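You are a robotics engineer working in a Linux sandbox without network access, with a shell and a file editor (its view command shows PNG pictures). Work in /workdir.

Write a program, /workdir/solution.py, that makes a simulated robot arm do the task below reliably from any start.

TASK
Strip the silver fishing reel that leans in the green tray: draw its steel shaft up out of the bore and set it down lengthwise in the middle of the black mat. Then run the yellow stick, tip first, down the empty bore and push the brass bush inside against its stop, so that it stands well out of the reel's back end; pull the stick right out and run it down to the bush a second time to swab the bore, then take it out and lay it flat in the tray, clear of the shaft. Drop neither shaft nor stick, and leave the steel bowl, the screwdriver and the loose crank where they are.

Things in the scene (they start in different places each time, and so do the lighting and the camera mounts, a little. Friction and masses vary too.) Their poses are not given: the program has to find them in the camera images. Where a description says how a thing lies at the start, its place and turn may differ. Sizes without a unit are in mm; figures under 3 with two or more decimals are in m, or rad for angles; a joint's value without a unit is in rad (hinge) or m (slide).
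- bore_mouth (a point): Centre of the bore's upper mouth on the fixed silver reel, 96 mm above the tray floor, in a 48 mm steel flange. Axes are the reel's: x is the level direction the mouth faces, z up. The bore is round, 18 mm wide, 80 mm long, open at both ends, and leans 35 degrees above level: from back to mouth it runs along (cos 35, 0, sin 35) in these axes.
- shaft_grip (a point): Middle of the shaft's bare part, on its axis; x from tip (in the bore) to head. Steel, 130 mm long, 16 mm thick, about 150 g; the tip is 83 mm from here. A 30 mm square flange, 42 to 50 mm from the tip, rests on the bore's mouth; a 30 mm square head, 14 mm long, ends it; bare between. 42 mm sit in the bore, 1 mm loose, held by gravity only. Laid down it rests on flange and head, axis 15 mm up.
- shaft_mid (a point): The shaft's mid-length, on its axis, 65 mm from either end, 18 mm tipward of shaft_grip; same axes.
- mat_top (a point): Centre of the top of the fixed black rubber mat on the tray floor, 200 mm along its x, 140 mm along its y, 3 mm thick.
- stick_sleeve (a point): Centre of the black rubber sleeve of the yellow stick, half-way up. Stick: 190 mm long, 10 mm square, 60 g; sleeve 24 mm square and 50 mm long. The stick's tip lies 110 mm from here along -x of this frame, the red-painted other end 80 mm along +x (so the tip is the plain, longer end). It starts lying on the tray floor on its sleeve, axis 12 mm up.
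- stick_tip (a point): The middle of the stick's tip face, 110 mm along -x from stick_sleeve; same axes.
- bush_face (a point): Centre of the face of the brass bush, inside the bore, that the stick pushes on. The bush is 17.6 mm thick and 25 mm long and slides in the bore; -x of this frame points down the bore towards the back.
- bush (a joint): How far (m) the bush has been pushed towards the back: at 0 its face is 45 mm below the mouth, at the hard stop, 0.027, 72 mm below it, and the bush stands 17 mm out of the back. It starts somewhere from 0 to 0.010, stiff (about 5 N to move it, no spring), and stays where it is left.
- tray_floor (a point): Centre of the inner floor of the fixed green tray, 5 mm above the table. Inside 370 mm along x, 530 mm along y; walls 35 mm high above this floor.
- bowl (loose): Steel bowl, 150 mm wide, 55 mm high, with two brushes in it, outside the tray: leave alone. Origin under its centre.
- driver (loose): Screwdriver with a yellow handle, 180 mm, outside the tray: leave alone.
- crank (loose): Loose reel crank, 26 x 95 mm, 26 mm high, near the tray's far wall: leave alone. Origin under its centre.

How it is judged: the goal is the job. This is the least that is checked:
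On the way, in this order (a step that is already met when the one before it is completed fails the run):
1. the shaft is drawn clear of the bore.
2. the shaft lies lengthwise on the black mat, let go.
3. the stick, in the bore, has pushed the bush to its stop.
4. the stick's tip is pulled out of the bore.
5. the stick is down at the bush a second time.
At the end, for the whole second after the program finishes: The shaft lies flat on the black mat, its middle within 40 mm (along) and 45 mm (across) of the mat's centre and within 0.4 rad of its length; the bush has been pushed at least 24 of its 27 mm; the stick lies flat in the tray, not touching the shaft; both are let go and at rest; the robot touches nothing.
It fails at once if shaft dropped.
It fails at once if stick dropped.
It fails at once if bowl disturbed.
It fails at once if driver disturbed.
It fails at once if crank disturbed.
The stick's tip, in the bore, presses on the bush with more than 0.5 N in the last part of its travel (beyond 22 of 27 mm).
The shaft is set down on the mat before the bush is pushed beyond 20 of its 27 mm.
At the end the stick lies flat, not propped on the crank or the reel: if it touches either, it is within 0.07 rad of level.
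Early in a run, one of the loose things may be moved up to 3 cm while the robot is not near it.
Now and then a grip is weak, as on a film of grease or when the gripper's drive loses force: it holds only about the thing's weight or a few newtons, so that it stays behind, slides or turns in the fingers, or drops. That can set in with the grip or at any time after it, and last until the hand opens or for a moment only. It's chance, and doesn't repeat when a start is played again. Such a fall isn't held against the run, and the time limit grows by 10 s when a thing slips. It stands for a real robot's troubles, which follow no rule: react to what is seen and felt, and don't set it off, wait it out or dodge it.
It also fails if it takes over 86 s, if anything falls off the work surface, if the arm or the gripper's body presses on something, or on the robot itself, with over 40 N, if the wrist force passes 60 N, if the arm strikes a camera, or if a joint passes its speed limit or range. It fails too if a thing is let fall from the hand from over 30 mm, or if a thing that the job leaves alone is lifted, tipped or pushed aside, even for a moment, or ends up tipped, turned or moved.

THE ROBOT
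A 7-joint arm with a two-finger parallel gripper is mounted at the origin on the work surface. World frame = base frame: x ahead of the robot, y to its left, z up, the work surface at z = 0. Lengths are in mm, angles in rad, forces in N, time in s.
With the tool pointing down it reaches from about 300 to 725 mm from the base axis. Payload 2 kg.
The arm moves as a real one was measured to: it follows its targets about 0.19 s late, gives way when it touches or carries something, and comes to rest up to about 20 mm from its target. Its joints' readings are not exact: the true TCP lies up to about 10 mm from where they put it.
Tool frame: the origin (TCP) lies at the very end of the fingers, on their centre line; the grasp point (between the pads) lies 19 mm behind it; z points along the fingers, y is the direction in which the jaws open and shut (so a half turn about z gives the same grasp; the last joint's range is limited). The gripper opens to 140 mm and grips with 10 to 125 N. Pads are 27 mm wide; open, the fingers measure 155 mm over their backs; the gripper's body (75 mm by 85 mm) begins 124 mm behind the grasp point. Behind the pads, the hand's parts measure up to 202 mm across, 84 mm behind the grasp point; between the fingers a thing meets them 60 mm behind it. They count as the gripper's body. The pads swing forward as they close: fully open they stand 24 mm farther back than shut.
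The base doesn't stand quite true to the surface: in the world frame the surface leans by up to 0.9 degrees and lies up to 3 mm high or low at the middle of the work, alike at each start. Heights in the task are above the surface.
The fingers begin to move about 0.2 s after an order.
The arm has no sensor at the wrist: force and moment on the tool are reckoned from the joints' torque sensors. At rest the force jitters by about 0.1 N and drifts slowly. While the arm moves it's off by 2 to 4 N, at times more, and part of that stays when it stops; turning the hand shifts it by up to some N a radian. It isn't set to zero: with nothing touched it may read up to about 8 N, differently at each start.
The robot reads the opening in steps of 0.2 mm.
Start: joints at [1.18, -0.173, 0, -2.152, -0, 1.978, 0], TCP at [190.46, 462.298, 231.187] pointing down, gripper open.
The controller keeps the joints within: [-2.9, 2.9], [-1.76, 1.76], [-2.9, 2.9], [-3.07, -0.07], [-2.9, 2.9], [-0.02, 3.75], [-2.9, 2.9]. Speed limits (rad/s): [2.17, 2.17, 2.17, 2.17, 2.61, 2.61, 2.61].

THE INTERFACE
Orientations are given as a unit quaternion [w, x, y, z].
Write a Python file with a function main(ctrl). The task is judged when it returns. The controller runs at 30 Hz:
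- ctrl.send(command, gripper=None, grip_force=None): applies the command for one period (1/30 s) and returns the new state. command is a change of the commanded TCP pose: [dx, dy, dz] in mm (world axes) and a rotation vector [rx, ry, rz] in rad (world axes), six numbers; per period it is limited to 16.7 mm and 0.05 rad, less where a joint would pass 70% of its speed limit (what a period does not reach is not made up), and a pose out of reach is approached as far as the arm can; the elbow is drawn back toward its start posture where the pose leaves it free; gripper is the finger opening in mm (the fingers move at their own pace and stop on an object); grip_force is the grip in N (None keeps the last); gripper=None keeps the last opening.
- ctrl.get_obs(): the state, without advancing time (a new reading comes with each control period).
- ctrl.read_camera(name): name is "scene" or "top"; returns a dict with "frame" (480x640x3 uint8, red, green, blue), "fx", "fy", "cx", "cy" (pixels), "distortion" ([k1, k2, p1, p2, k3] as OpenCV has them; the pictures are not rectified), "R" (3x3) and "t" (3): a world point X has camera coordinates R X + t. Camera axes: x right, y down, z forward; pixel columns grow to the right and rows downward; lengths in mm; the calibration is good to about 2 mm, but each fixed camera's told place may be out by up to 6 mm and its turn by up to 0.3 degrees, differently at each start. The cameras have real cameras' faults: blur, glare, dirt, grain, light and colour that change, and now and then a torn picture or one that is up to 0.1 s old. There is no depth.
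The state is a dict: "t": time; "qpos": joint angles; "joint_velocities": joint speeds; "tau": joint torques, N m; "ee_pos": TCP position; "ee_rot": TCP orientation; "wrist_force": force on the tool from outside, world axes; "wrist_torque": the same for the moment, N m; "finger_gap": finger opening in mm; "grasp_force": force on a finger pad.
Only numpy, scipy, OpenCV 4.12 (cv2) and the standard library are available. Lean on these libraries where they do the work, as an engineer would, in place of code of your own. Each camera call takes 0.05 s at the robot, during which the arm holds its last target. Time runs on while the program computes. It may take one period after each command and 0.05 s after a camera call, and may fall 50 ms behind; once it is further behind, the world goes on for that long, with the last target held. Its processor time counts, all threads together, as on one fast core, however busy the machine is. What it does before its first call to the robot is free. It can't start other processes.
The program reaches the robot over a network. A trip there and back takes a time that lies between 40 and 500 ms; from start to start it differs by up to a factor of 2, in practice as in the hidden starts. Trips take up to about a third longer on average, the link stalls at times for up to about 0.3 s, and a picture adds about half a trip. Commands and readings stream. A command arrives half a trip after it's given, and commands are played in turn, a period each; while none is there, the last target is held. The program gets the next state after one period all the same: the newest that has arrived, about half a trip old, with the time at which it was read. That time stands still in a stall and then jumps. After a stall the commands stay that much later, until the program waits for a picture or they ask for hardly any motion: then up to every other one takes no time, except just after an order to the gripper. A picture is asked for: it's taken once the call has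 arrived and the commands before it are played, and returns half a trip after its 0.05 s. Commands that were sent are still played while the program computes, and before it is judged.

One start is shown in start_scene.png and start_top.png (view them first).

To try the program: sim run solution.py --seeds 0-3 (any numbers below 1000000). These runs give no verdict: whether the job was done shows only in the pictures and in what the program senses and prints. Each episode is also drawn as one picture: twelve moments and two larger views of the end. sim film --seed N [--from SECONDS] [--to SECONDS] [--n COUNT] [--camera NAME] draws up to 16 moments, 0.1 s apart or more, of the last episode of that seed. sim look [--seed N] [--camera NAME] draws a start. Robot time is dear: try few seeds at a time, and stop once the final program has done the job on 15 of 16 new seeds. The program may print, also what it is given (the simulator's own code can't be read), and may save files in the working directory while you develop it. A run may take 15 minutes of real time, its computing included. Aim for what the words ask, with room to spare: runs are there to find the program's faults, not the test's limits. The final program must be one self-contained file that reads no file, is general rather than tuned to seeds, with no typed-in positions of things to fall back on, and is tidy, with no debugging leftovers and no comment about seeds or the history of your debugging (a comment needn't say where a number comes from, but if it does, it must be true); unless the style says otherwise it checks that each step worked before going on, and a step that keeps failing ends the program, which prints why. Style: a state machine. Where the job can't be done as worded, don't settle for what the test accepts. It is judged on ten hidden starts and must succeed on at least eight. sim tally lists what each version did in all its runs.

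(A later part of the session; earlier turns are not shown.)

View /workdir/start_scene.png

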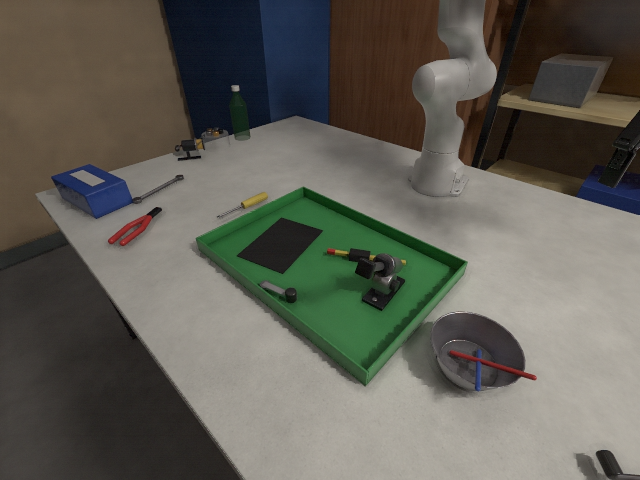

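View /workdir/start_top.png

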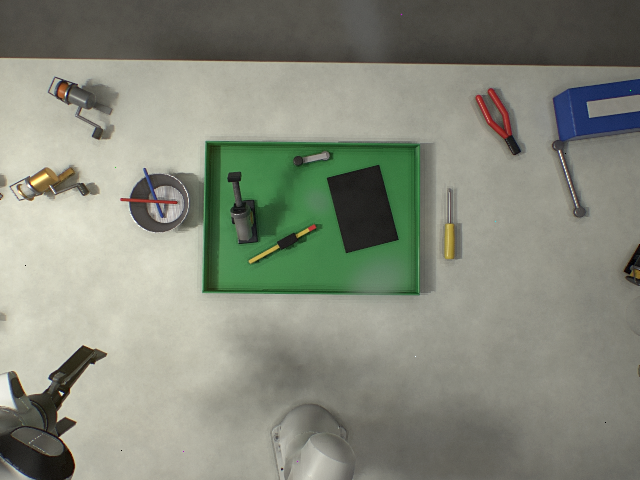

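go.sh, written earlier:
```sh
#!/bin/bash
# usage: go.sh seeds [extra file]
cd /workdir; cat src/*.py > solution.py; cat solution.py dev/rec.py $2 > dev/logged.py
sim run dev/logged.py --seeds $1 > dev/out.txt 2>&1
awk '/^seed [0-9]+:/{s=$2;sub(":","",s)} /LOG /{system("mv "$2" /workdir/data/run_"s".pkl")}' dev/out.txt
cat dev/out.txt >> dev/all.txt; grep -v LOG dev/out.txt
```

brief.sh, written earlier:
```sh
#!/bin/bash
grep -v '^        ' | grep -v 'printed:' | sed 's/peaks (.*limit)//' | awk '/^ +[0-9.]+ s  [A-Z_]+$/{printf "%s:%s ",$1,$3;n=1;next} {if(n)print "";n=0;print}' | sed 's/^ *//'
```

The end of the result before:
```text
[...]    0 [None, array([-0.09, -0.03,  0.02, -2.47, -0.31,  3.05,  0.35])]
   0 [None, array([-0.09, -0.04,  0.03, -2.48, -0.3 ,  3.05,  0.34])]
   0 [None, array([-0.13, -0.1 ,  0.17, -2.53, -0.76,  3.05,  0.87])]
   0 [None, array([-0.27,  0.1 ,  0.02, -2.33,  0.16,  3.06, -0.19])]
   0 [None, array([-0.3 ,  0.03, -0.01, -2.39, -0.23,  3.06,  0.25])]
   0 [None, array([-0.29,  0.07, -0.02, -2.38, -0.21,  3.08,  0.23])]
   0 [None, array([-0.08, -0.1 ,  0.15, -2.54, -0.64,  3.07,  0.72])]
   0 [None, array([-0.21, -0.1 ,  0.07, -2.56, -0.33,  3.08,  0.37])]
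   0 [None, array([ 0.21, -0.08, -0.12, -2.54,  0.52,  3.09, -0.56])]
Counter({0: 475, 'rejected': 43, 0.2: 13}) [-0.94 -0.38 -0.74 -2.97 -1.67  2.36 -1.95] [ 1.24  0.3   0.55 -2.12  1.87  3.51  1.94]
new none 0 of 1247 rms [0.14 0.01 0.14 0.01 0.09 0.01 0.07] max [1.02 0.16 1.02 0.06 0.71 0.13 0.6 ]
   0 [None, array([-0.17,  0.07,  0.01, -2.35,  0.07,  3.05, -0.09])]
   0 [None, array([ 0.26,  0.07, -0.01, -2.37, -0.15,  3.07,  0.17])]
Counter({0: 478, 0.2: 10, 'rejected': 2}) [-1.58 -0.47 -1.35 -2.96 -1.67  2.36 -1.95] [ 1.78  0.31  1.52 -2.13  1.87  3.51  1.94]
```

```bash
cd /workdir && cat > /tmp/e.py <<'E'
import sys;sys.path.insert(0,'dev');from ed import Ed
s=open('src/c_arm.py').read();cur='def joints_for'+s.split('def joints_for')[1].split('\n\n\ndef ')[0]
with Ed('c_arm.py') as e:
    e.r(cur,'''def joints_for(pose):
    """Joints that reach a pose, sought from a posture with the elbow upright, or None."""
    joints = np.array([bearing(pose), 0.1, 0, -2.2, 0, 2.3, wrist_angle(pose)])
    scale = np.array([1 / 400] * 3 + [1] * 3)
    for count in range(30):
        reached, jacobian = kinematics(joints)
        error, rows = minus(pose, reached) * scale, jacobian * scale[:, None]
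        if norm(error) < (0.004 if count < 15 else 0.03):  # near a singular posture the last bit comes slowly
            joints[6] = wrap(joints[6])
            return joints
        step = np.linalg.solve(rows.T @ rows + 0.002 * np.eye(7), rows.T @ error)
        joints = joints + step / max(1, 2.5 * abs(step).max())
    return None''')
E
python3 /tmp/e.py; cat src/*.py > solution.py; sed -i "s/(('old',old),('new',new))/(('now',old),)/" dev/ik.py; cat >> dev/ik.py <<'E'
sc=np.array([1/400]*3+[1]*3)[:,None];sv=lambda q:np.linalg.svd(kinematics(q)[1]*sc)[1][-1]
W=sorted((round(min(sv(joints_for(r@BORE@shift(110+s)@hold_at(0,0,False))) for s in range(-72,31,6)),3),round(sv(joints_for(r@BORE@shift(115)@hold_at(0,0,False))),3),s) for s,r in zip([1001,*range(8,128),1008],R));print([tuple(map(float,w)) for w in W[:10]]);print([tuple(map(float,w)) for w in sorted(W,key=lambda w:w[1])[:6]])
print({f[9:-4]:float(round(min(sv(s[0]['qpos']) for s in pickle.load(open(f,'rb'))['steps'][::5]),3)) for f in glob.glob('data/run_*.pkl')})
E
python3 dev/ik.py
```

```text
logged range [-0.92 -0.78 -1.14 -2.9  -0.97  1.48 -2.41] [ 0.94  0.77  0.82 -1.19  1.32  3.4   2.07]
now none 0 of 1247 rms [0.14 0.01 0.14 0.01 0.09 0.01 0.07] max [1.02 0.16 1.02 0.06 0.71 0.13 0.6 ]
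Counter({0: 478, 0.2: 10, 'rejected': 0}) [-1.58 -0.47 -1.35 -2.96 -1.67  2.36 -1.95] [ 1.78  0.31  1.52 -2.13  1.87  3.51  1.94]
[(0.011, 0.09, 72.0), (0.012, 0.087, 9.0), (0.027, 0.075, 98.0), (0.029, 0.093, 54.0), (0.032, 0.074, 16.0), (0.032, 0.08, 75.0), (0.035, 0.083, 46.0), (0.038, 0.089, 51.0), (0.039, 0.079, 30.0), (0.039, 0.089, 111.0)]
[(0.032, 0.074, 16.0), (0.027, 0.075, 98.0), (0.039, 0.079, 30.0), (0.032, 0.08, 75.0), (0.053, 0.08, 10.0), (0.035, 0.083, 46.0)]
{'5': 0.072, '1008': 0.091, '22': 0.141, '118': 0.159, '7': 0.064, '4': 0.012, '2': 0.059, '45': 0.101, '27': 0.121, '11': 0.116, '55': 0.065, '1': 0.103, '3': 0.054, '123': 0.203, '79': 0.301, '8': 0.119, '78': 0.078, '6': 0.008, '1001': 0.074, '0': 0.052}
```

```bash
cd /workdir && dev/go.sh 1008,72 | dev/brief.sh; grep "held\|fingers" dev/out.txt
```

```text
seed 1008: ran (72.58 s, 2.95 s of it while the program computed)
: {'wrist_N': 21.27, 'joint_speed': 0.55}
0.0:SURVEY 0.8:GRASP_SHAFT 8.9:DRAW_SHAFT 10.7:LAY_SHAFT 16.1:INSPECT 
19.3 s  the shaft is -1 mm along and 1 mm across from the mat's middle, 0.01 rad askew
19.3:GRASP_STICK 26.2:LAY_STICK 34.6:INSPECT 
38.2 s  the shaft is -1 mm along and 1 mm across from the mat's middle, 0.02 rad askew
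38.2:GRASP_STICK 44.3:CARRY_STICK 48.8:ENTER_BORE 51.6:PUSH_BUSH 
54.0 s  stroke 1: stop felt 74.6 mm below the mouth
54.0:WITHDRAW 56.1:ENTER_BORE 57.8:PUSH_BUSH 
60.2 s  stroke 2: stop felt 74.6 mm below the mouth
60.2:WITHDRAW 62.2:LAY_STICK 67.8:INSPECT 
70.8 s  the shaft is -0 mm along and 1 mm across from the mat's middle, 0.02 rad askew
70.8 s  done: shaft on the mat, bush at its stop, bore swabbed, stick in the tray
qmin [-0.31 -0.75 -0.76 -2.88 -0.34  1.93 -2.13] qmax [ 1.18  0.41  0.13 -1.81  0.6   3.4   1.33]
seed 72: ran (55.96 s, 2.52 s of it while the program computed)
: {'wrist_N': 23.09, 'joint_speed': 0.64}
0.0:SURVEY 0.8:GRASP_SHAFT 8.2:DRAW_SHAFT 10.0:LAY_SHAFT 15.8:INSPECT 
18.8 s  the shaft is -3 mm along and -4 mm across from the mat's middle, 0.01 rad askew
18.8:GRASP_STICK 25.8:CARRY_STICK 30.7:ENTER_BORE 34.0:PUSH_BUSH 
36.3 s  stroke 1: stop felt 73.1 mm below the mouth
36.3:WITHDRAW 38.8:ENTER_BORE 40.7:PUSH_BUSH 
43.0 s  stroke 2: stop felt 73.1 mm below the mouth
43.0:WITHDRAW 45.2:LAY_STICK 51.5:INSPECT 
54.3 s  the shaft is -3 mm along and -4 mm across from the mat's middle, 0.02 rad askew
54.3 s  done: shaft on the mat, bush at its stop, bore swabbed, stick in the tray
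qmin [-0.34 -0.7  -0.33 -2.67 -0.37  1.88 -1.11] qmax [ 1.18  0.45  0.19 -1.67  1.21  3.22  1.51]
seed 72 drawn, picture: /workdir/pics/film_57_72.png
seed 1008 drawn, picture: /workdir/pics/film_57_1008.png
2 run
            fingers True sup 0.66 [-5.31 -2.08 -8.06] cpu 0.23
            held True sup 0.89 moved [2.75 3.07 0.2 ] [ 0.    1.5  -0.23] tip [ -40.04 -143.91   91.11] cpu 0.07
            fingers True sup 0.70 [-7.35 -1.95 -5.89] cpu 0.05
            held True sup 0.77 moved [ 0.76  1.26 -8.8 ] [ 0.   -0.68 -0.18] tip [ 80.22  44.79 -17.13] cpu 0.32
            fingers True sup 0.37 [-8.31 -0.03 -6.03] cpu 0.05
            held True sup 0.78 moved [ 0.42 -1.56 -4.83] [-0.01  3.91 -0.36] tip [32.39 -1.16 -0.02] cpu 0.07
            held True sup 0.76 moved [0.76 0.67 0.03] [-0.   -0.15 -0.14] tip [17.18  0.66  0.32] cpu 0.06
            held True sup 0.72 moved [ 2.72 -0.11 -1.15] [0.   0.08 0.01] tip [20.45 -0.79 -0.25] cpu 0.06
            held True sup 0.71 moved [ 2.72 -0.33 -1.06] [ 0.    0.17 -0.05] tip [20.15 -0.35  0.04] cpu 0.07
            held True sup 0.65 moved [4.42 0.49 2.46] [ 0.   -0.83  0.24] tip [35.17 80.49 32.43] cpu 0.06
            fingers True sup 0.63 [-8.12 -4.26 -9.31] cpu 0.26
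            held True sup 0.92 moved [-6.54 -1.75 -4.43] [0.   1.07 0.15] tip [-108.71 -146.11  133.3 ] cpu 0.35
            fingers True sup 0.73 [-9.19 -4.03 -8.75] cpu 0.06
            held True sup 0.61 moved [ 7.76  1.94 -1.18] [ 0.    0.14 -0.03] tip [38.8   0.73  0.62] cpu 0.26
            held True sup 0.67 moved [-1.5  -0.4  -0.35] [-0.   -0.   -0.01] tip [13.95 -0.25 -0.55] cpu 0.07
            held True sup 0.67 moved [-0.59 -0.51 -0.13] [-0.    0.   -0.01] tip [12.82 -1.71  1.22] cpu 0.07
            held True sup 0.63 moved [-0.47 -0.3  -0.23] [ 0.    0.   -0.01] tip [16.26 -2.27  1.2 ] cpu 0.07
            held True sup 0.85 moved [0.94 2.55 3.58] [-0.   -0.2   0.62] tip [ -99.1  -269.39  134.76] cpu 0.06
```

```bash
cd /workdir && md5sum solution.py && awk 'length>120' solution.py; sim run solution.py --seeds 2000-2003 2>&1 | tee data/v_a.txt | dev/brief.sh; python3 dev/ends.py 2000 2001 2002 2003
```

View /workdir/pics/e.png

```text
26c0118c4c5764e62d223ec73060def6  solution.py
seed 2000: ran (54.98 s, 2.3 s of it while the program computed)
: {'wrist_N': 19.64, 'joint_speed': 0.71}
0.0:SURVEY 0.8:GRASP_SHAFT 7.3:DRAW_SHAFT 9.0:LAY_SHAFT 16.3:INSPECT 
19.1 s  the shaft is 7 mm along and 2 mm across from the mat's middle, 0.01 rad askew
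19.1:GRASP_STICK 24.8:CARRY_STICK 29.6:ENTER_BORE 32.6:PUSH_BUSH 
34.9 s  stroke 1: stop felt 72.7 mm below the mouth
34.9:WITHDRAW 38.3:ENTER_BORE 40.1:PUSH_BUSH 
42.5 s  stroke 2: stop felt 72.7 mm below the mouth
42.5:WITHDRAW 44.6:LAY_STICK 50.7:INSPECT 
53.4 s  the shaft is 7 mm along and 5 mm across from the mat's middle, 0.02 rad askew
53.4 s  done: shaft on the mat, bush at its stop, bore swabbed, stick in the tray
seed 2001: ran (54.63 s, 2.02 s of it while the program computed)
: {'wrist_N': 19.77, 'joint_speed': 0.58}
0.0:SURVEY 0.9:GRASP_SHAFT 9.0:DRAW_SHAFT 11.0:LAY_SHAFT 17.8:INSPECT 
20.5 s  the shaft is -1 mm along and -1 mm across from the mat's middle, 0.02 rad askew
20.5:GRASP_STICK 26.6:CARRY_STICK 30.1:ENTER_BORE 33.1:PUSH_BUSH 
35.4 s  stroke 1: stop felt 73.7 mm below the mouth
35.4:WITHDRAW 38.0:ENTER_BORE 39.7:PUSH_BUSH 
42.0 s  stroke 2: stop felt 73.5 mm below the mouth
42.0:WITHDRAW 44.1:LAY_STICK 50.2:INSPECT 
53.0 s  the shaft is -1 mm along and -1 mm across from the mat's middle, 0.02 rad askew
53.0 s  done: shaft on the mat, bush at its stop, bore swabbed, stick in the tray
seed 2002: ran (76.07 s, 3.41 s of it while the program computed)
: {'wrist_N': 24.73, 'joint_speed': 0.56}
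0.0:SURVEY 0.9:GRASP_SHAFT 
5.3 s  the stick reaches over the middle of the mat; moving it first
5.3:GRASP_STICK 13.1:LAY_STICK 20.4:INSPECT 
23.4 s  the shaft is 125 mm along and 125 mm across from the mat's middle, 0.18 rad askew
23.4:GRASP_SHAFT 29.3:DRAW_SHAFT 31.4:LAY_SHAFT 38.6:INSPECT 
41.5 s  the shaft is -2 mm along and 1 mm across from the mat's middle, 0.01 rad askew
41.5:GRASP_STICK 46.9:CARRY_STICK 50.7:ENTER_BORE 54.0:PUSH_BUSH 
56.0 s  stroke 1: stop felt 72.1 mm below the mouth
56.0:WITHDRAW 58.2:ENTER_BORE 60.2:PUSH_BUSH 
63.1 s  stroke 2: stop felt 72.9 mm below the mouth
63.1:WITHDRAW 65.9:LAY_STICK 71.4:INSPECT 
74.5 s  the shaft is -2 mm along and 2 mm across from the mat's middle, 0.01 rad askew
74.5 s  done: shaft on the mat, bush at its stop, bore swabbed, stick in the tray
seed 2003: ran (55.53 s, 2.13 s of it while the program computed)
: {'wrist_N': 22.27, 'joint_speed': 0.5}
0.0:SURVEY 0.8:GRASP_SHAFT 8.2:DRAW_SHAFT 9.9:LAY_SHAFT 16.2:INSPECT 
19.8 s  the shaft is -0 mm along and -4 mm across from the mat's middle, 0.00 rad askew
19.8:GRASP_STICK 26.1:CARRY_STICK 31.2:ENTER_BORE 34.1:PUSH_BUSH 
36.3 s  stroke 1: stop felt 73.8 mm below the mouth
36.3:WITHDRAW 38.4:ENTER_BORE 40.3:PUSH_BUSH 
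42.9 s  stroke 2: stop felt 73.7 mm below the mouth
42.9:WITHDRAW 45.2:LAY_STICK 51.4:INSPECT 
53.9 s  the shaft is -0 mm along and -3 mm across from the mat's middle, 0.01 rad askew
53.9 s  done: shaft on the mat, bush at its stop, bore swabbed, stick in the tray
seed 2000 drawn, picture: /workdir/pics/film_61_2000.png
seed 2001 drawn, picture: /workdir/pics/film_61_2001.png
seed 2002 drawn, picture: /workdir/pics/film_61_2002.png
seed 2003 drawn, picture: /workdir/pics/film_61_2003.png
4 run
```

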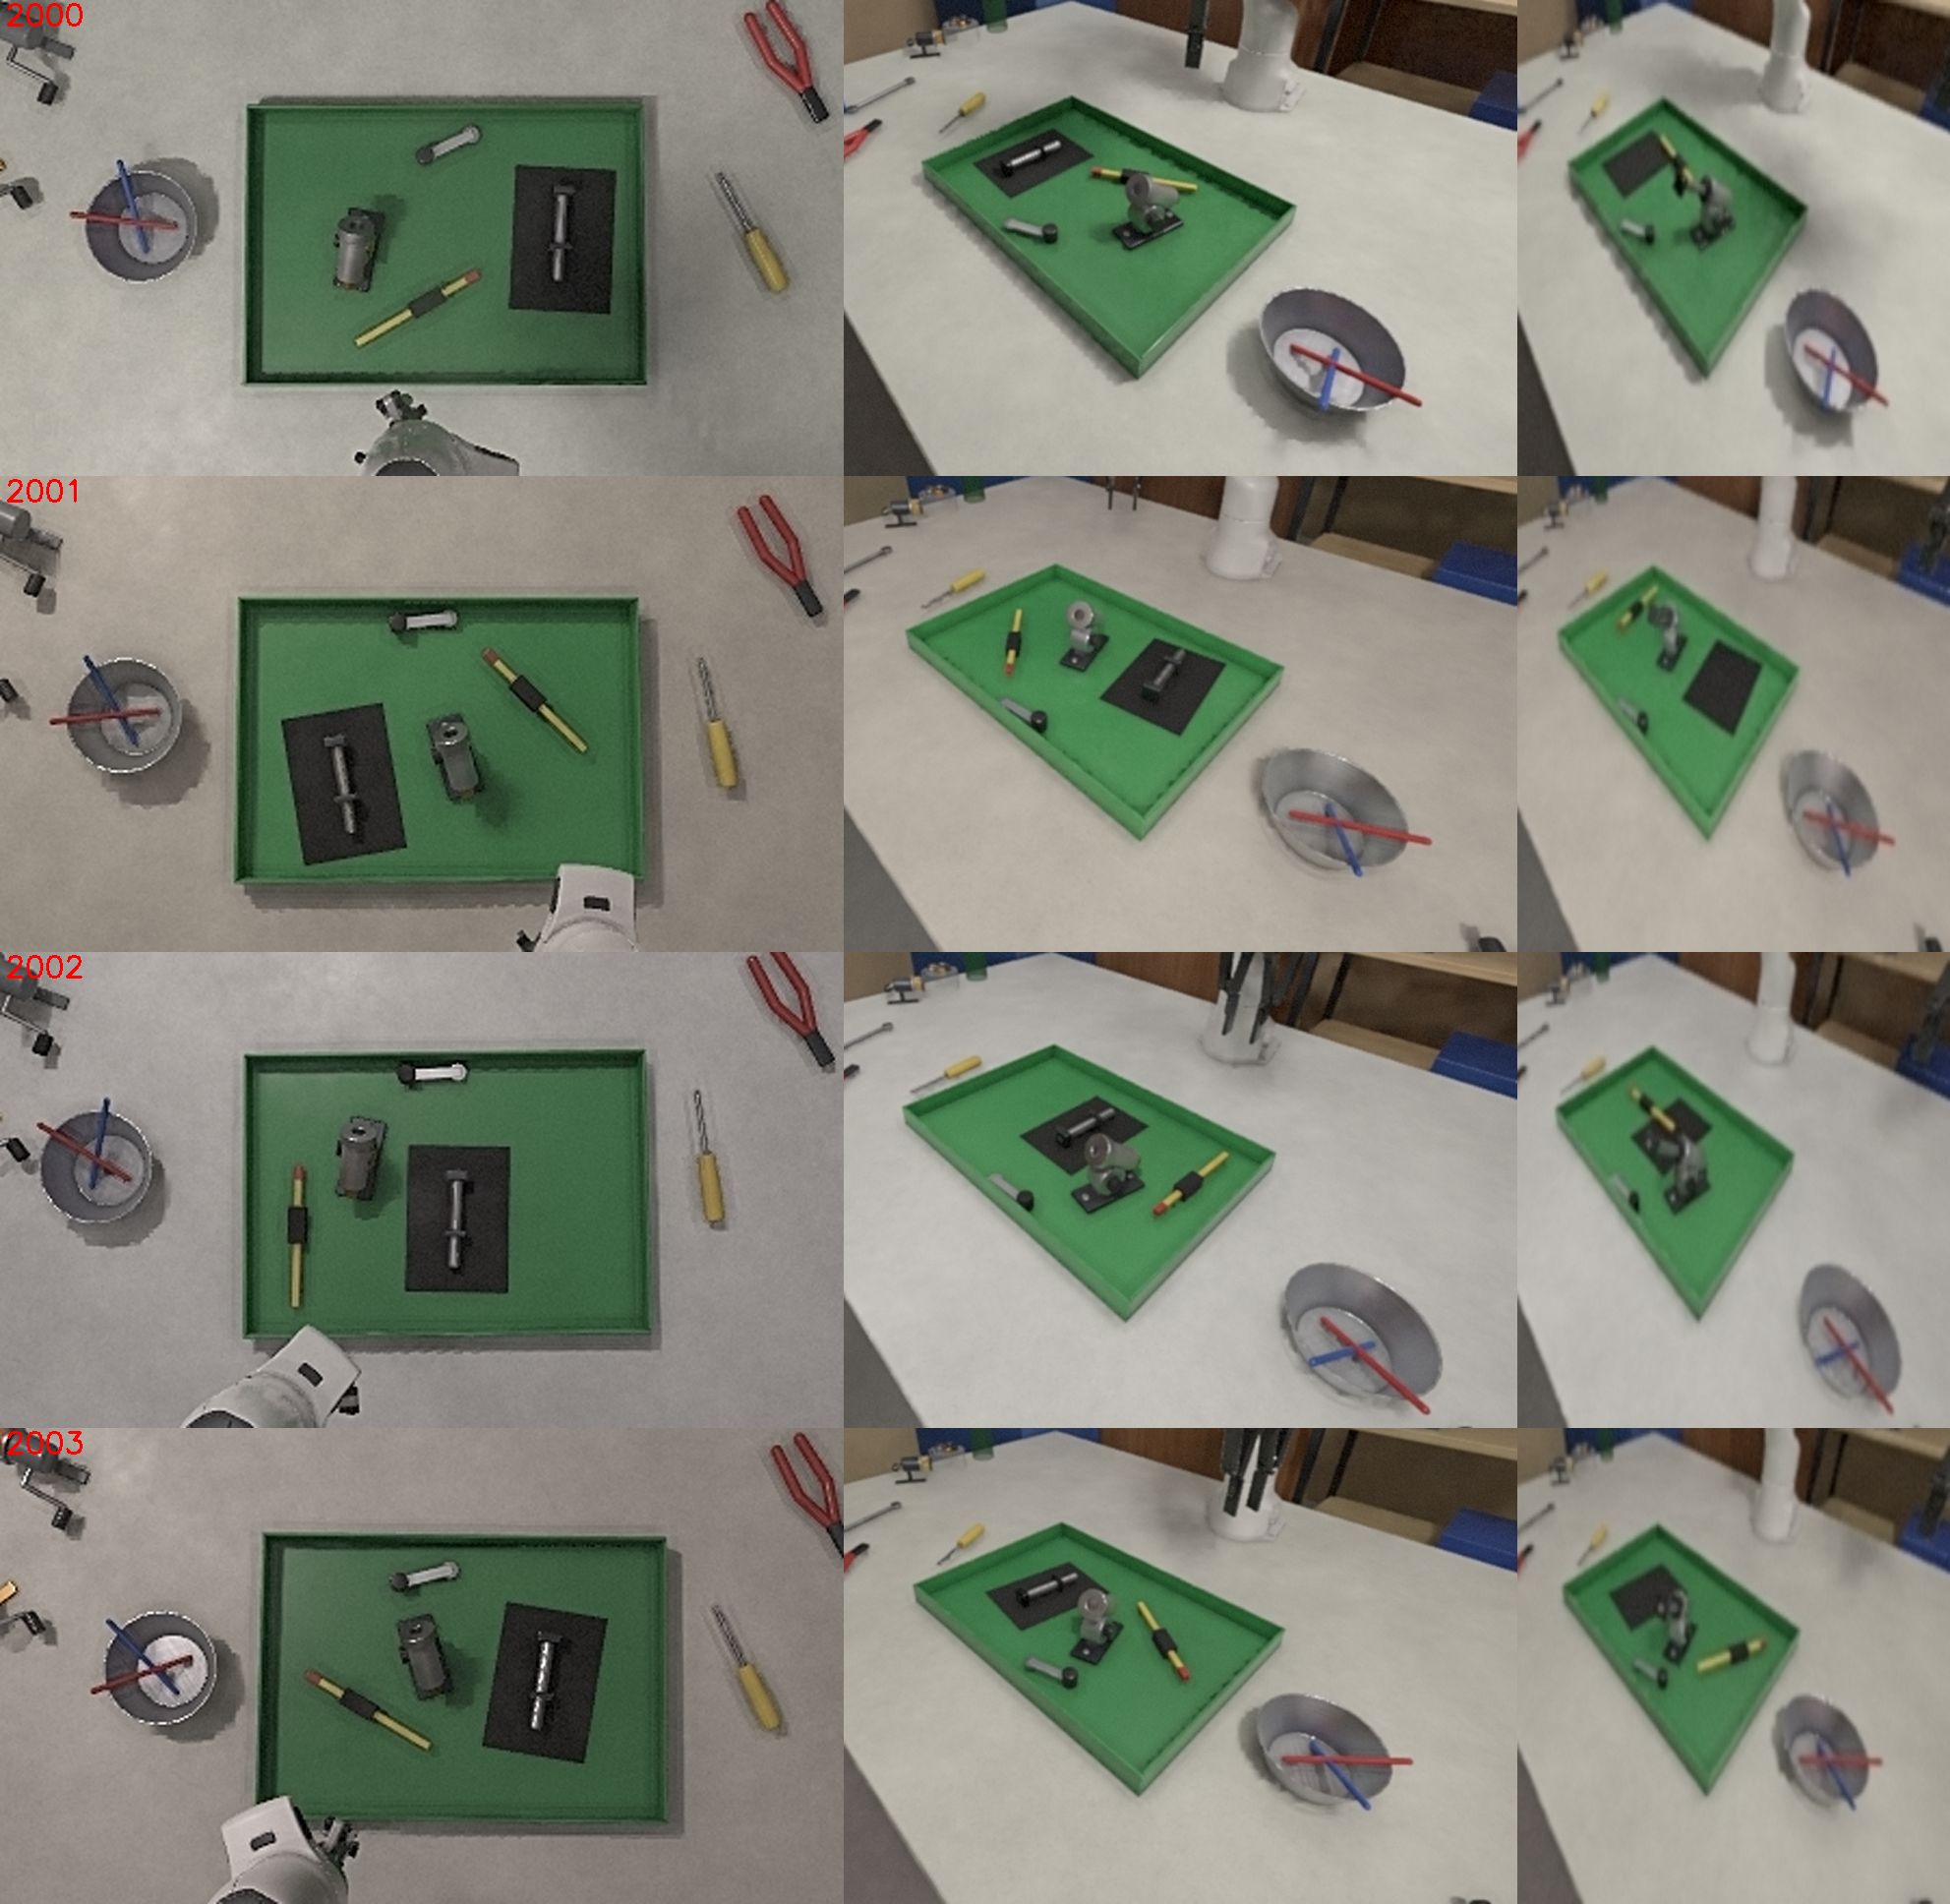

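```bash
cd /workdir && sim run solution.py --seeds 2004-2007 2>&1 | tee data/v_b.txt | dev/brief.sh; python3 dev/ends.py 2004 2005 2006 2007
```

View /workdir/pics/e.png

```text
seed 2004: ran (31.83 s, 2.92 s of it while the program computed)
: {'wrist_N': 6.63, 'joint_speed': 0.45}
0.0:SURVEY 0.8:GRASP_SHAFT 10.0:DRAW_SHAFT 11.8:LAY_SHAFT 18.1:INSPECT 
21.4 s  the shaft is 2 mm along and 0 mm across from the mat's middle, 0.00 rad askew
21.4:GRASP_STICK 
21.4 s  GRASP_STICK failed: there is no way to get the fingers round the stick
21.4:RECOVER 22.8:INSPECT 
24.7 s  the shaft is 2 mm along and 1 mm across from the mat's middle, 0.00 rad askew
24.7:GRASP_STICK 
24.7 s  GRASP_STICK failed: there is no way to get the fingers round the stick
24.7:RECOVER 26.0:INSPECT 
27.3 s  the shaft is 2 mm along and 0 mm across from the mat's middle, 0.00 rad askew
27.3:GRASP_STICK 
27.3 s  GRASP_STICK failed: there is no way to get the fingers round the stick
27.3:RECOVER 28.7:INSPECT 
30.0 s  the shaft is 2 mm along and -1 mm across from the mat's middle, 0.02 rad askew
30.0:GRASP_STICK 
30.0 s  GRASP_STICK failed: there is no way to get the fingers round the stick
30.0 s  giving up: GRASP_STICK failed 4 times, last because there is no way to get the fingers round the stick
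seed 2005: ran (55.0 s, 2.28 s of it while the program computed)
: {'wrist_N': 20.91, 'joint_speed': 0.71}
0.0:SURVEY 0.8:GRASP_SHAFT 7.9:DRAW_SHAFT 9.7:LAY_SHAFT 15.8:INSPECT 
18.8 s  the shaft is 10 mm along and 3 mm across from the mat's middle, 0.00 rad askew
18.8:GRASP_STICK 25.4:CARRY_STICK 30.8:ENTER_BORE 33.6:PUSH_BUSH 
36.3 s  stroke 1: stop felt 71.5 mm below the mouth
36.3:WITHDRAW 38.4:ENTER_BORE 40.1:PUSH_BUSH 
42.9 s  stroke 2: stop felt 71.0 mm below the mouth
42.9:WITHDRAW 45.0:LAY_STICK 50.5:INSPECT 
53.4 s  the shaft is 10 mm along and 2 mm across from the mat's middle, 0.00 rad askew
53.4 s  done: shaft on the mat, bush at its stop, bore swabbed, stick in the tray
seed 2006: ran (53.44 s, 2.57 s of it while the program computed)
: {'wrist_N': 20.0, 'joint_speed': 0.6}
0.0:SURVEY 0.9:GRASP_SHAFT 8.1:DRAW_SHAFT 9.9:LAY_SHAFT 15.9:INSPECT 
19.4 s  the shaft is -4 mm along and -1 mm across from the mat's middle, 0.02 rad askew
19.4:GRASP_STICK 25.5:CARRY_STICK 29.5:ENTER_BORE 32.6:PUSH_BUSH 
34.5 s  stroke 1: stop felt 73.6 mm below the mouth
34.5:WITHDRAW 36.6:ENTER_BORE 38.4:PUSH_BUSH 
40.8 s  stroke 2: stop felt 74.1 mm below the mouth
40.8:WITHDRAW 42.9:LAY_STICK 48.7:INSPECT 
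51.8 s  the shaft is -4 mm along and -1 mm across from the mat's middle, 0.03 rad askew
51.8 s  done: shaft on the mat, bush at its stop, bore swabbed, stick in the tray
seed 2007: ran (65.73 s, 2.89 s of it while the program computed)
: {'wrist_N': 19.19, 'joint_speed': 0.71}
0.0:SURVEY 0.8:GRASP_SHAFT 7.2:DRAW_SHAFT 8.9:LAY_SHAFT 15.8:INSPECT 
19.1 s  the shaft is -6 mm along and 14 mm across from the mat's middle, 0.01 rad askew
19.1:GRASP_STICK 25.3:CARRY_STICK 
26.1 s  CARRY_STICK failed: it slipped out of the grip
26.1:RECOVER 27.3:INSPECT 
29.9 s  the shaft is -6 mm along and 15 mm across from the mat's middle, 0.01 rad askew
29.9:GRASP_STICK 35.4:CARRY_STICK 40.4:ENTER_BORE 43.5:PUSH_BUSH 
45.7 s  stroke 1: stop felt 72.2 mm below the mouth
45.7:WITHDRAW 47.8:ENTER_BORE 49.5:PUSH_BUSH 
51.9 s  stroke 2: stop felt 72.7 mm below the mouth
51.9:WITHDRAW 54.4:LAY_STICK 61.2:INSPECT 
64.1 s  the shaft is -6 mm along and 15 mm across from the mat's middle, 0.01 rad askew
64.1 s  done: shaft on the mat, bush at its stop, bore swabbed, stick in the tray
seed 2004 drawn, picture: /workdir/pics/film_65_2004.png
seed 2005 drawn, picture: /workdir/pics/film_65_2005.png
seed 2006 drawn, picture: /workdir/pics/film_65_2006.png
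seed 2007 drawn, picture: /workdir/pics/film_65_2007.png
4 run
```

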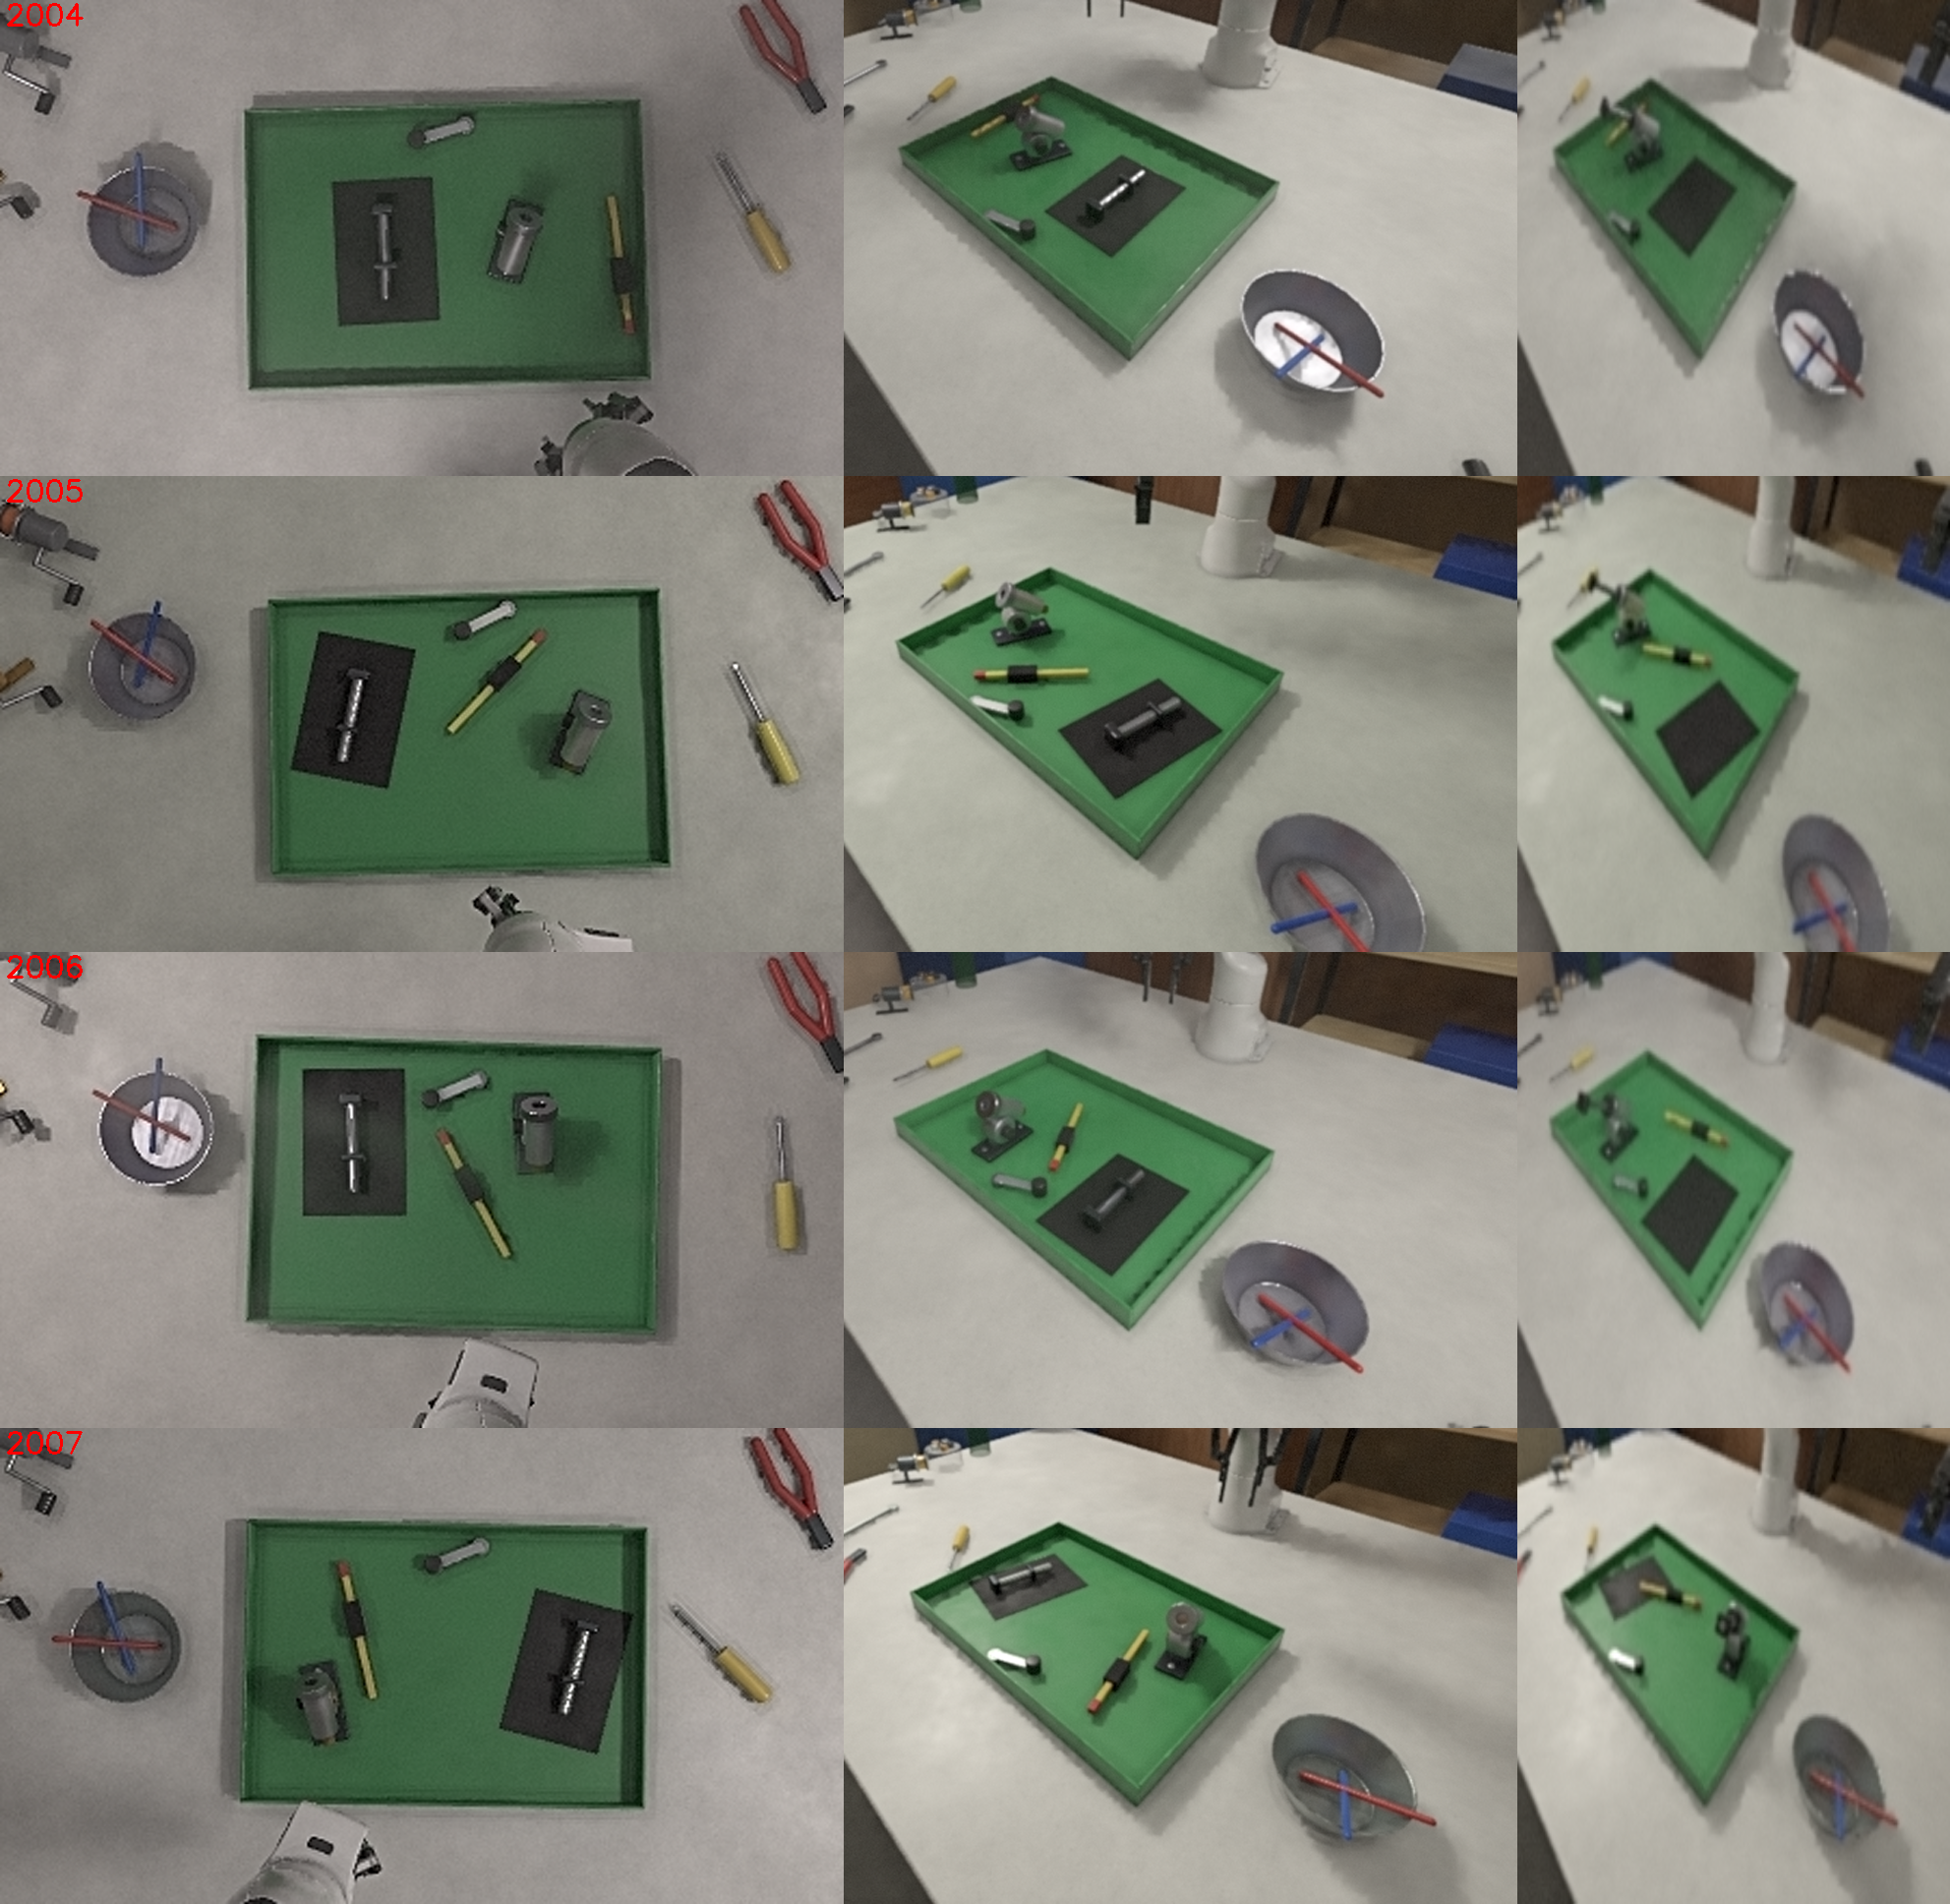

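```bash
cd /workdir && cat > /tmp/e.py <<'E'
import sys;sys.path.insert(0,'dev');from ed import Ed
with Ed('d_plan.py') as e:
    e.r('''# tool: where to close the fingers; hold: the tool's pose on the thing once they have; suits: it will do for the task.
Grasp = namedtuple("Grasp", "tool hold opening suits")''','''BARE_STICK = THE_STICK._replace(width=10, holds=(-46, -68, -92, 46, 64))  # the stick, taken beside its sleeve
# tool: where to close the fingers; hold: the tool's pose on the thing once they have;
# room: between the open hand and what is around it; suits: it will do for the task.
Grasp = namedtuple("Grasp", "tool hold width opening room suits")''')
    e.r('(cost, along, pitch, roll, opening)','(cost, along, pitch, roll, opening, room)')
    e.r('abs(along - item.holds[0]) / 4 + 110','min(6, abs(along - item.holds[0]) / 4) + 110')
    e.r('roll, item.width + spare))','roll, item.width + spare, room))')
    e.r('''"""The best Grasp within the arm's reach.
''','''"""The best Grasp within the arm's reach, or None.
''')
    e.r('_, along, _, roll, opening = next','_, along, _, roll, opening, room = next')
    e.r('''                if any(reachable(*(goal @ hold for goal in goals)) for goals in later):
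                    return Grasp(tool, hold, opening, True)
                fallback = fallback or Grasp(tool, hold, opening, False)
    if fallback is None:
        raise Fault(f"there is no way to get the fingers round the {item.name}")
    return fallback
''','''                suits = any(reachable(*(goal @ hold for goal in goals)) for goals in later)
                grasp = Grasp(tool, hold, item.width, opening, room, suits)
                if suits:
                    return grasp
                fallback = fallback or grasp
    return fallback


def plan_grasp(item, pose, obstacles, later):
    """Like best_grasp, but a stick whose sleeve is hemmed in is taken by its bare part, to be moved."""
    grasps = [best_grasp(item, pose, obstacles, later)]
    if item is THE_STICK and (grasps[0] is None or grasps[0].room < 3):
        grasps.append(best_grasp(BARE_STICK, pose, obstacles, []))
    if not any(grasps):
        raise Fault(f"there is no way to get the fingers round the {item.name}")
    return max(filter(None, grasps), key=lambda grasp: grasp.room)
''')
    e.r('''def plan_grasp(item, pose, obstacles, later):
    """The best''','''def best_grasp(item, pose, obstacles, later):
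    """The best''')
    e.r('''def footprint(item):
    """Points on a lying thing's sides, and on the sides of the hand that lets go of it."""''','''def footprint(item, along):
    """Points on a lying thing's sides, and on the sides of the hand that lets go of it so far `along`."""''')
    e.r('+ [item.holds[0], 0, 0],','+ [along, 0, 0],')
    e.r('(70, 105))]','(70, 105)) + [along, 0, 0]]')
    e.r('footprint(THE_SHAFT)','footprint(THE_SHAFT, THE_SHAFT.holds[0])')
    e.r('footprint(THE_STICK)','footprint(THE_STICK, hold[0, 3])')
with Ed('e_job.py') as e:
    e.r('or only to move it if it is in the way or lies the wrong way round.','or only to move it if it is in the way or lies awkwardly.')
E
python3 /tmp/e.py; cat src/*.py > solution.py; awk 'length>120' solution.py
cat > dev/dry4.py <<'E'
exec(open('dev/reel1.py').read().split("def snap")[0]);from multiprocessing import Pool
def lay():
    for s,top in tops():
        t=find_tray(top);r=[]
        for P,f in((MAT,find_mat),(STICK,find_lying_stick),(REEL_WITH_SHAFT,find_reel)):
            p,sc=f([top],t);top.blank('solid',P,p,.3);r.append(p)
        yield s,t,*r,find_crank(top,t)[0]
class C: get_obs=lambda _:d0['obs']
def one(a):
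    j=Job(C());s,j.tray,j.mat,p0,j.reel,j.crank=a;j.bore=j.reel@BORE;rng=np.random.default_rng(s);N=Counter();mx=0
    for k in range(8):
        j.poses['shaft']=j.reel@SHAFT_SEAT
        p=j.poses['stick']=shift(*turn(z=k*.785+rng.uniform(0,.785))[:3,0]*rng.uniform(24,30))@p0@turn(z=rng.uniform(-.2,.2))
        if clearance(carry(p,np.r_[grid(np.linspace(-110,80,20),(-5,5),[-4]),grid((-25,0,25),(-12,12),[-6])]),[(WALLS,j.tray),(REEL,j.reel),(CRANK,j.crank)])<0: continue
        pl,off=mat_places(j.mat,j.obstacles(THE_SHAFT));N['n']+=1;N['clear']+=off[0]>19
        try:
            if k==0: g=plan_grasp(THE_SHAFT,upright(j.poses['shaft']),j.obstacles(THE_SHAFT),[[pl[0]],[pl[0]@SHAFT_REVERSED]]);plan_landing(THE_SHAFT,g.hold,pl)
            if off[0]<=19: j.poses['shaft']=pl[0]
            t=time.process_time();g=plan_grasp(THE_STICK,p,j.obstacles(THE_STICK),[[j.stick_goal(x) for x in(-72,30)]]);mx=max(mx,time.process_time()-t);N['regrasp']+=not g.suits;N['bare']+=g.width==10;N['tight']+=g.room<3
            if g.width==10: print(s,'bare',g.hold[0,3].round(),g.opening,g.room.round(1),'roll',g.tool[2,1].round(2),'lean',lean_of(g.hold).round(2))
            if not g.suits:
                q,_=plan_landing(THE_STICK,g.hold,floor_places(j.tray,[([box((-100,100),(-70,70),(0,30))],j.mat),*j.obstacles(THE_STICK)],g.tool,wrist_angle(g.tool),g.hold,True))
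                N['again']+=not plan_grasp(THE_STICK,q,j.obstacles(THE_STICK),[[j.stick_goal(x) for x in(-72,30)]]).suits
        except Fault as e: N[str(e)]+=1;print(s,e,(inv(j.tray)@p)[:2,3],heading(inv(j.tray)@p))
    return N,mx
R=Pool(4).map(one,list(lay()));print(sum((r[0] for r in R),Counter()),max(r[1] for r in R))
E
OMP_NUM_THREADS=1 OPENBLAS_NUM_THREADS=1 python3 dev/dry4.py
```

```text
52 bare -68.0 38 22.8 roll 0.0 lean -0.0
52 bare -46.0 38 26.9 roll 0.0 lean -0.0
54 bare -46.0 28 3.4 roll 0.0 lean -0.0
54 bare -92.0 28 10.3 roll 0.0 lean -0.0
98 bare -46.0 28 15.2 roll 0.0 lean -0.0
99 bare -46.0 22 3.2 roll 0.0 lean -0.0
99 bare -46.0 38 2.8 roll 0.0 lean -0.0
127 bare -46.0 28 8.1 roll -0.0 lean -0.0
17 bare -92.0 28 9.5 roll 0.0 lean -0.0
17 bare -46.0 22 3.2 roll 0.0 lean -0.0
17 bare 64.0 38 4.8 roll 0.0 lean -0.0
17 bare -46.0 38 3.4 roll 0.0 lean -0.0
23 bare -46.0 38 12.6 roll -0.0 lean -0.0
25 bare -92.0 38 22.9 roll 0.0 lean -0.0
27 bare -92.0 28 17.4 roll -0.0 lean -0.0
40 bare -46.0 28 15.2 roll 0.0 lean -0.0
40 bare 64.0 28 11.2 roll 0.0 lean -0.0
40 bare -46.0 38 4.0 roll 0.0 lean -0.0
43 bare -68.0 38 14.7 roll 0.0 lean -0.0
78 bare -92.0 38 26.7 roll 0.0 lean -0.0
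78 bare -68.0 38 16.4 roll 0.0 lean -0.0
124 bare -46.0 38 4.0 roll -0.0 lean -0.0
124 bare -46.0 28 2.5 roll -0.0 lean -0.0
124 bare -46.0 38 2.3 roll -0.0 lean -0.0
Counter({'n': 957, 'regrasp': 43, 'clear': np.int64(26), 'bare': 24, 'tight': np.int64(3)}) 0.4348153149999998
```

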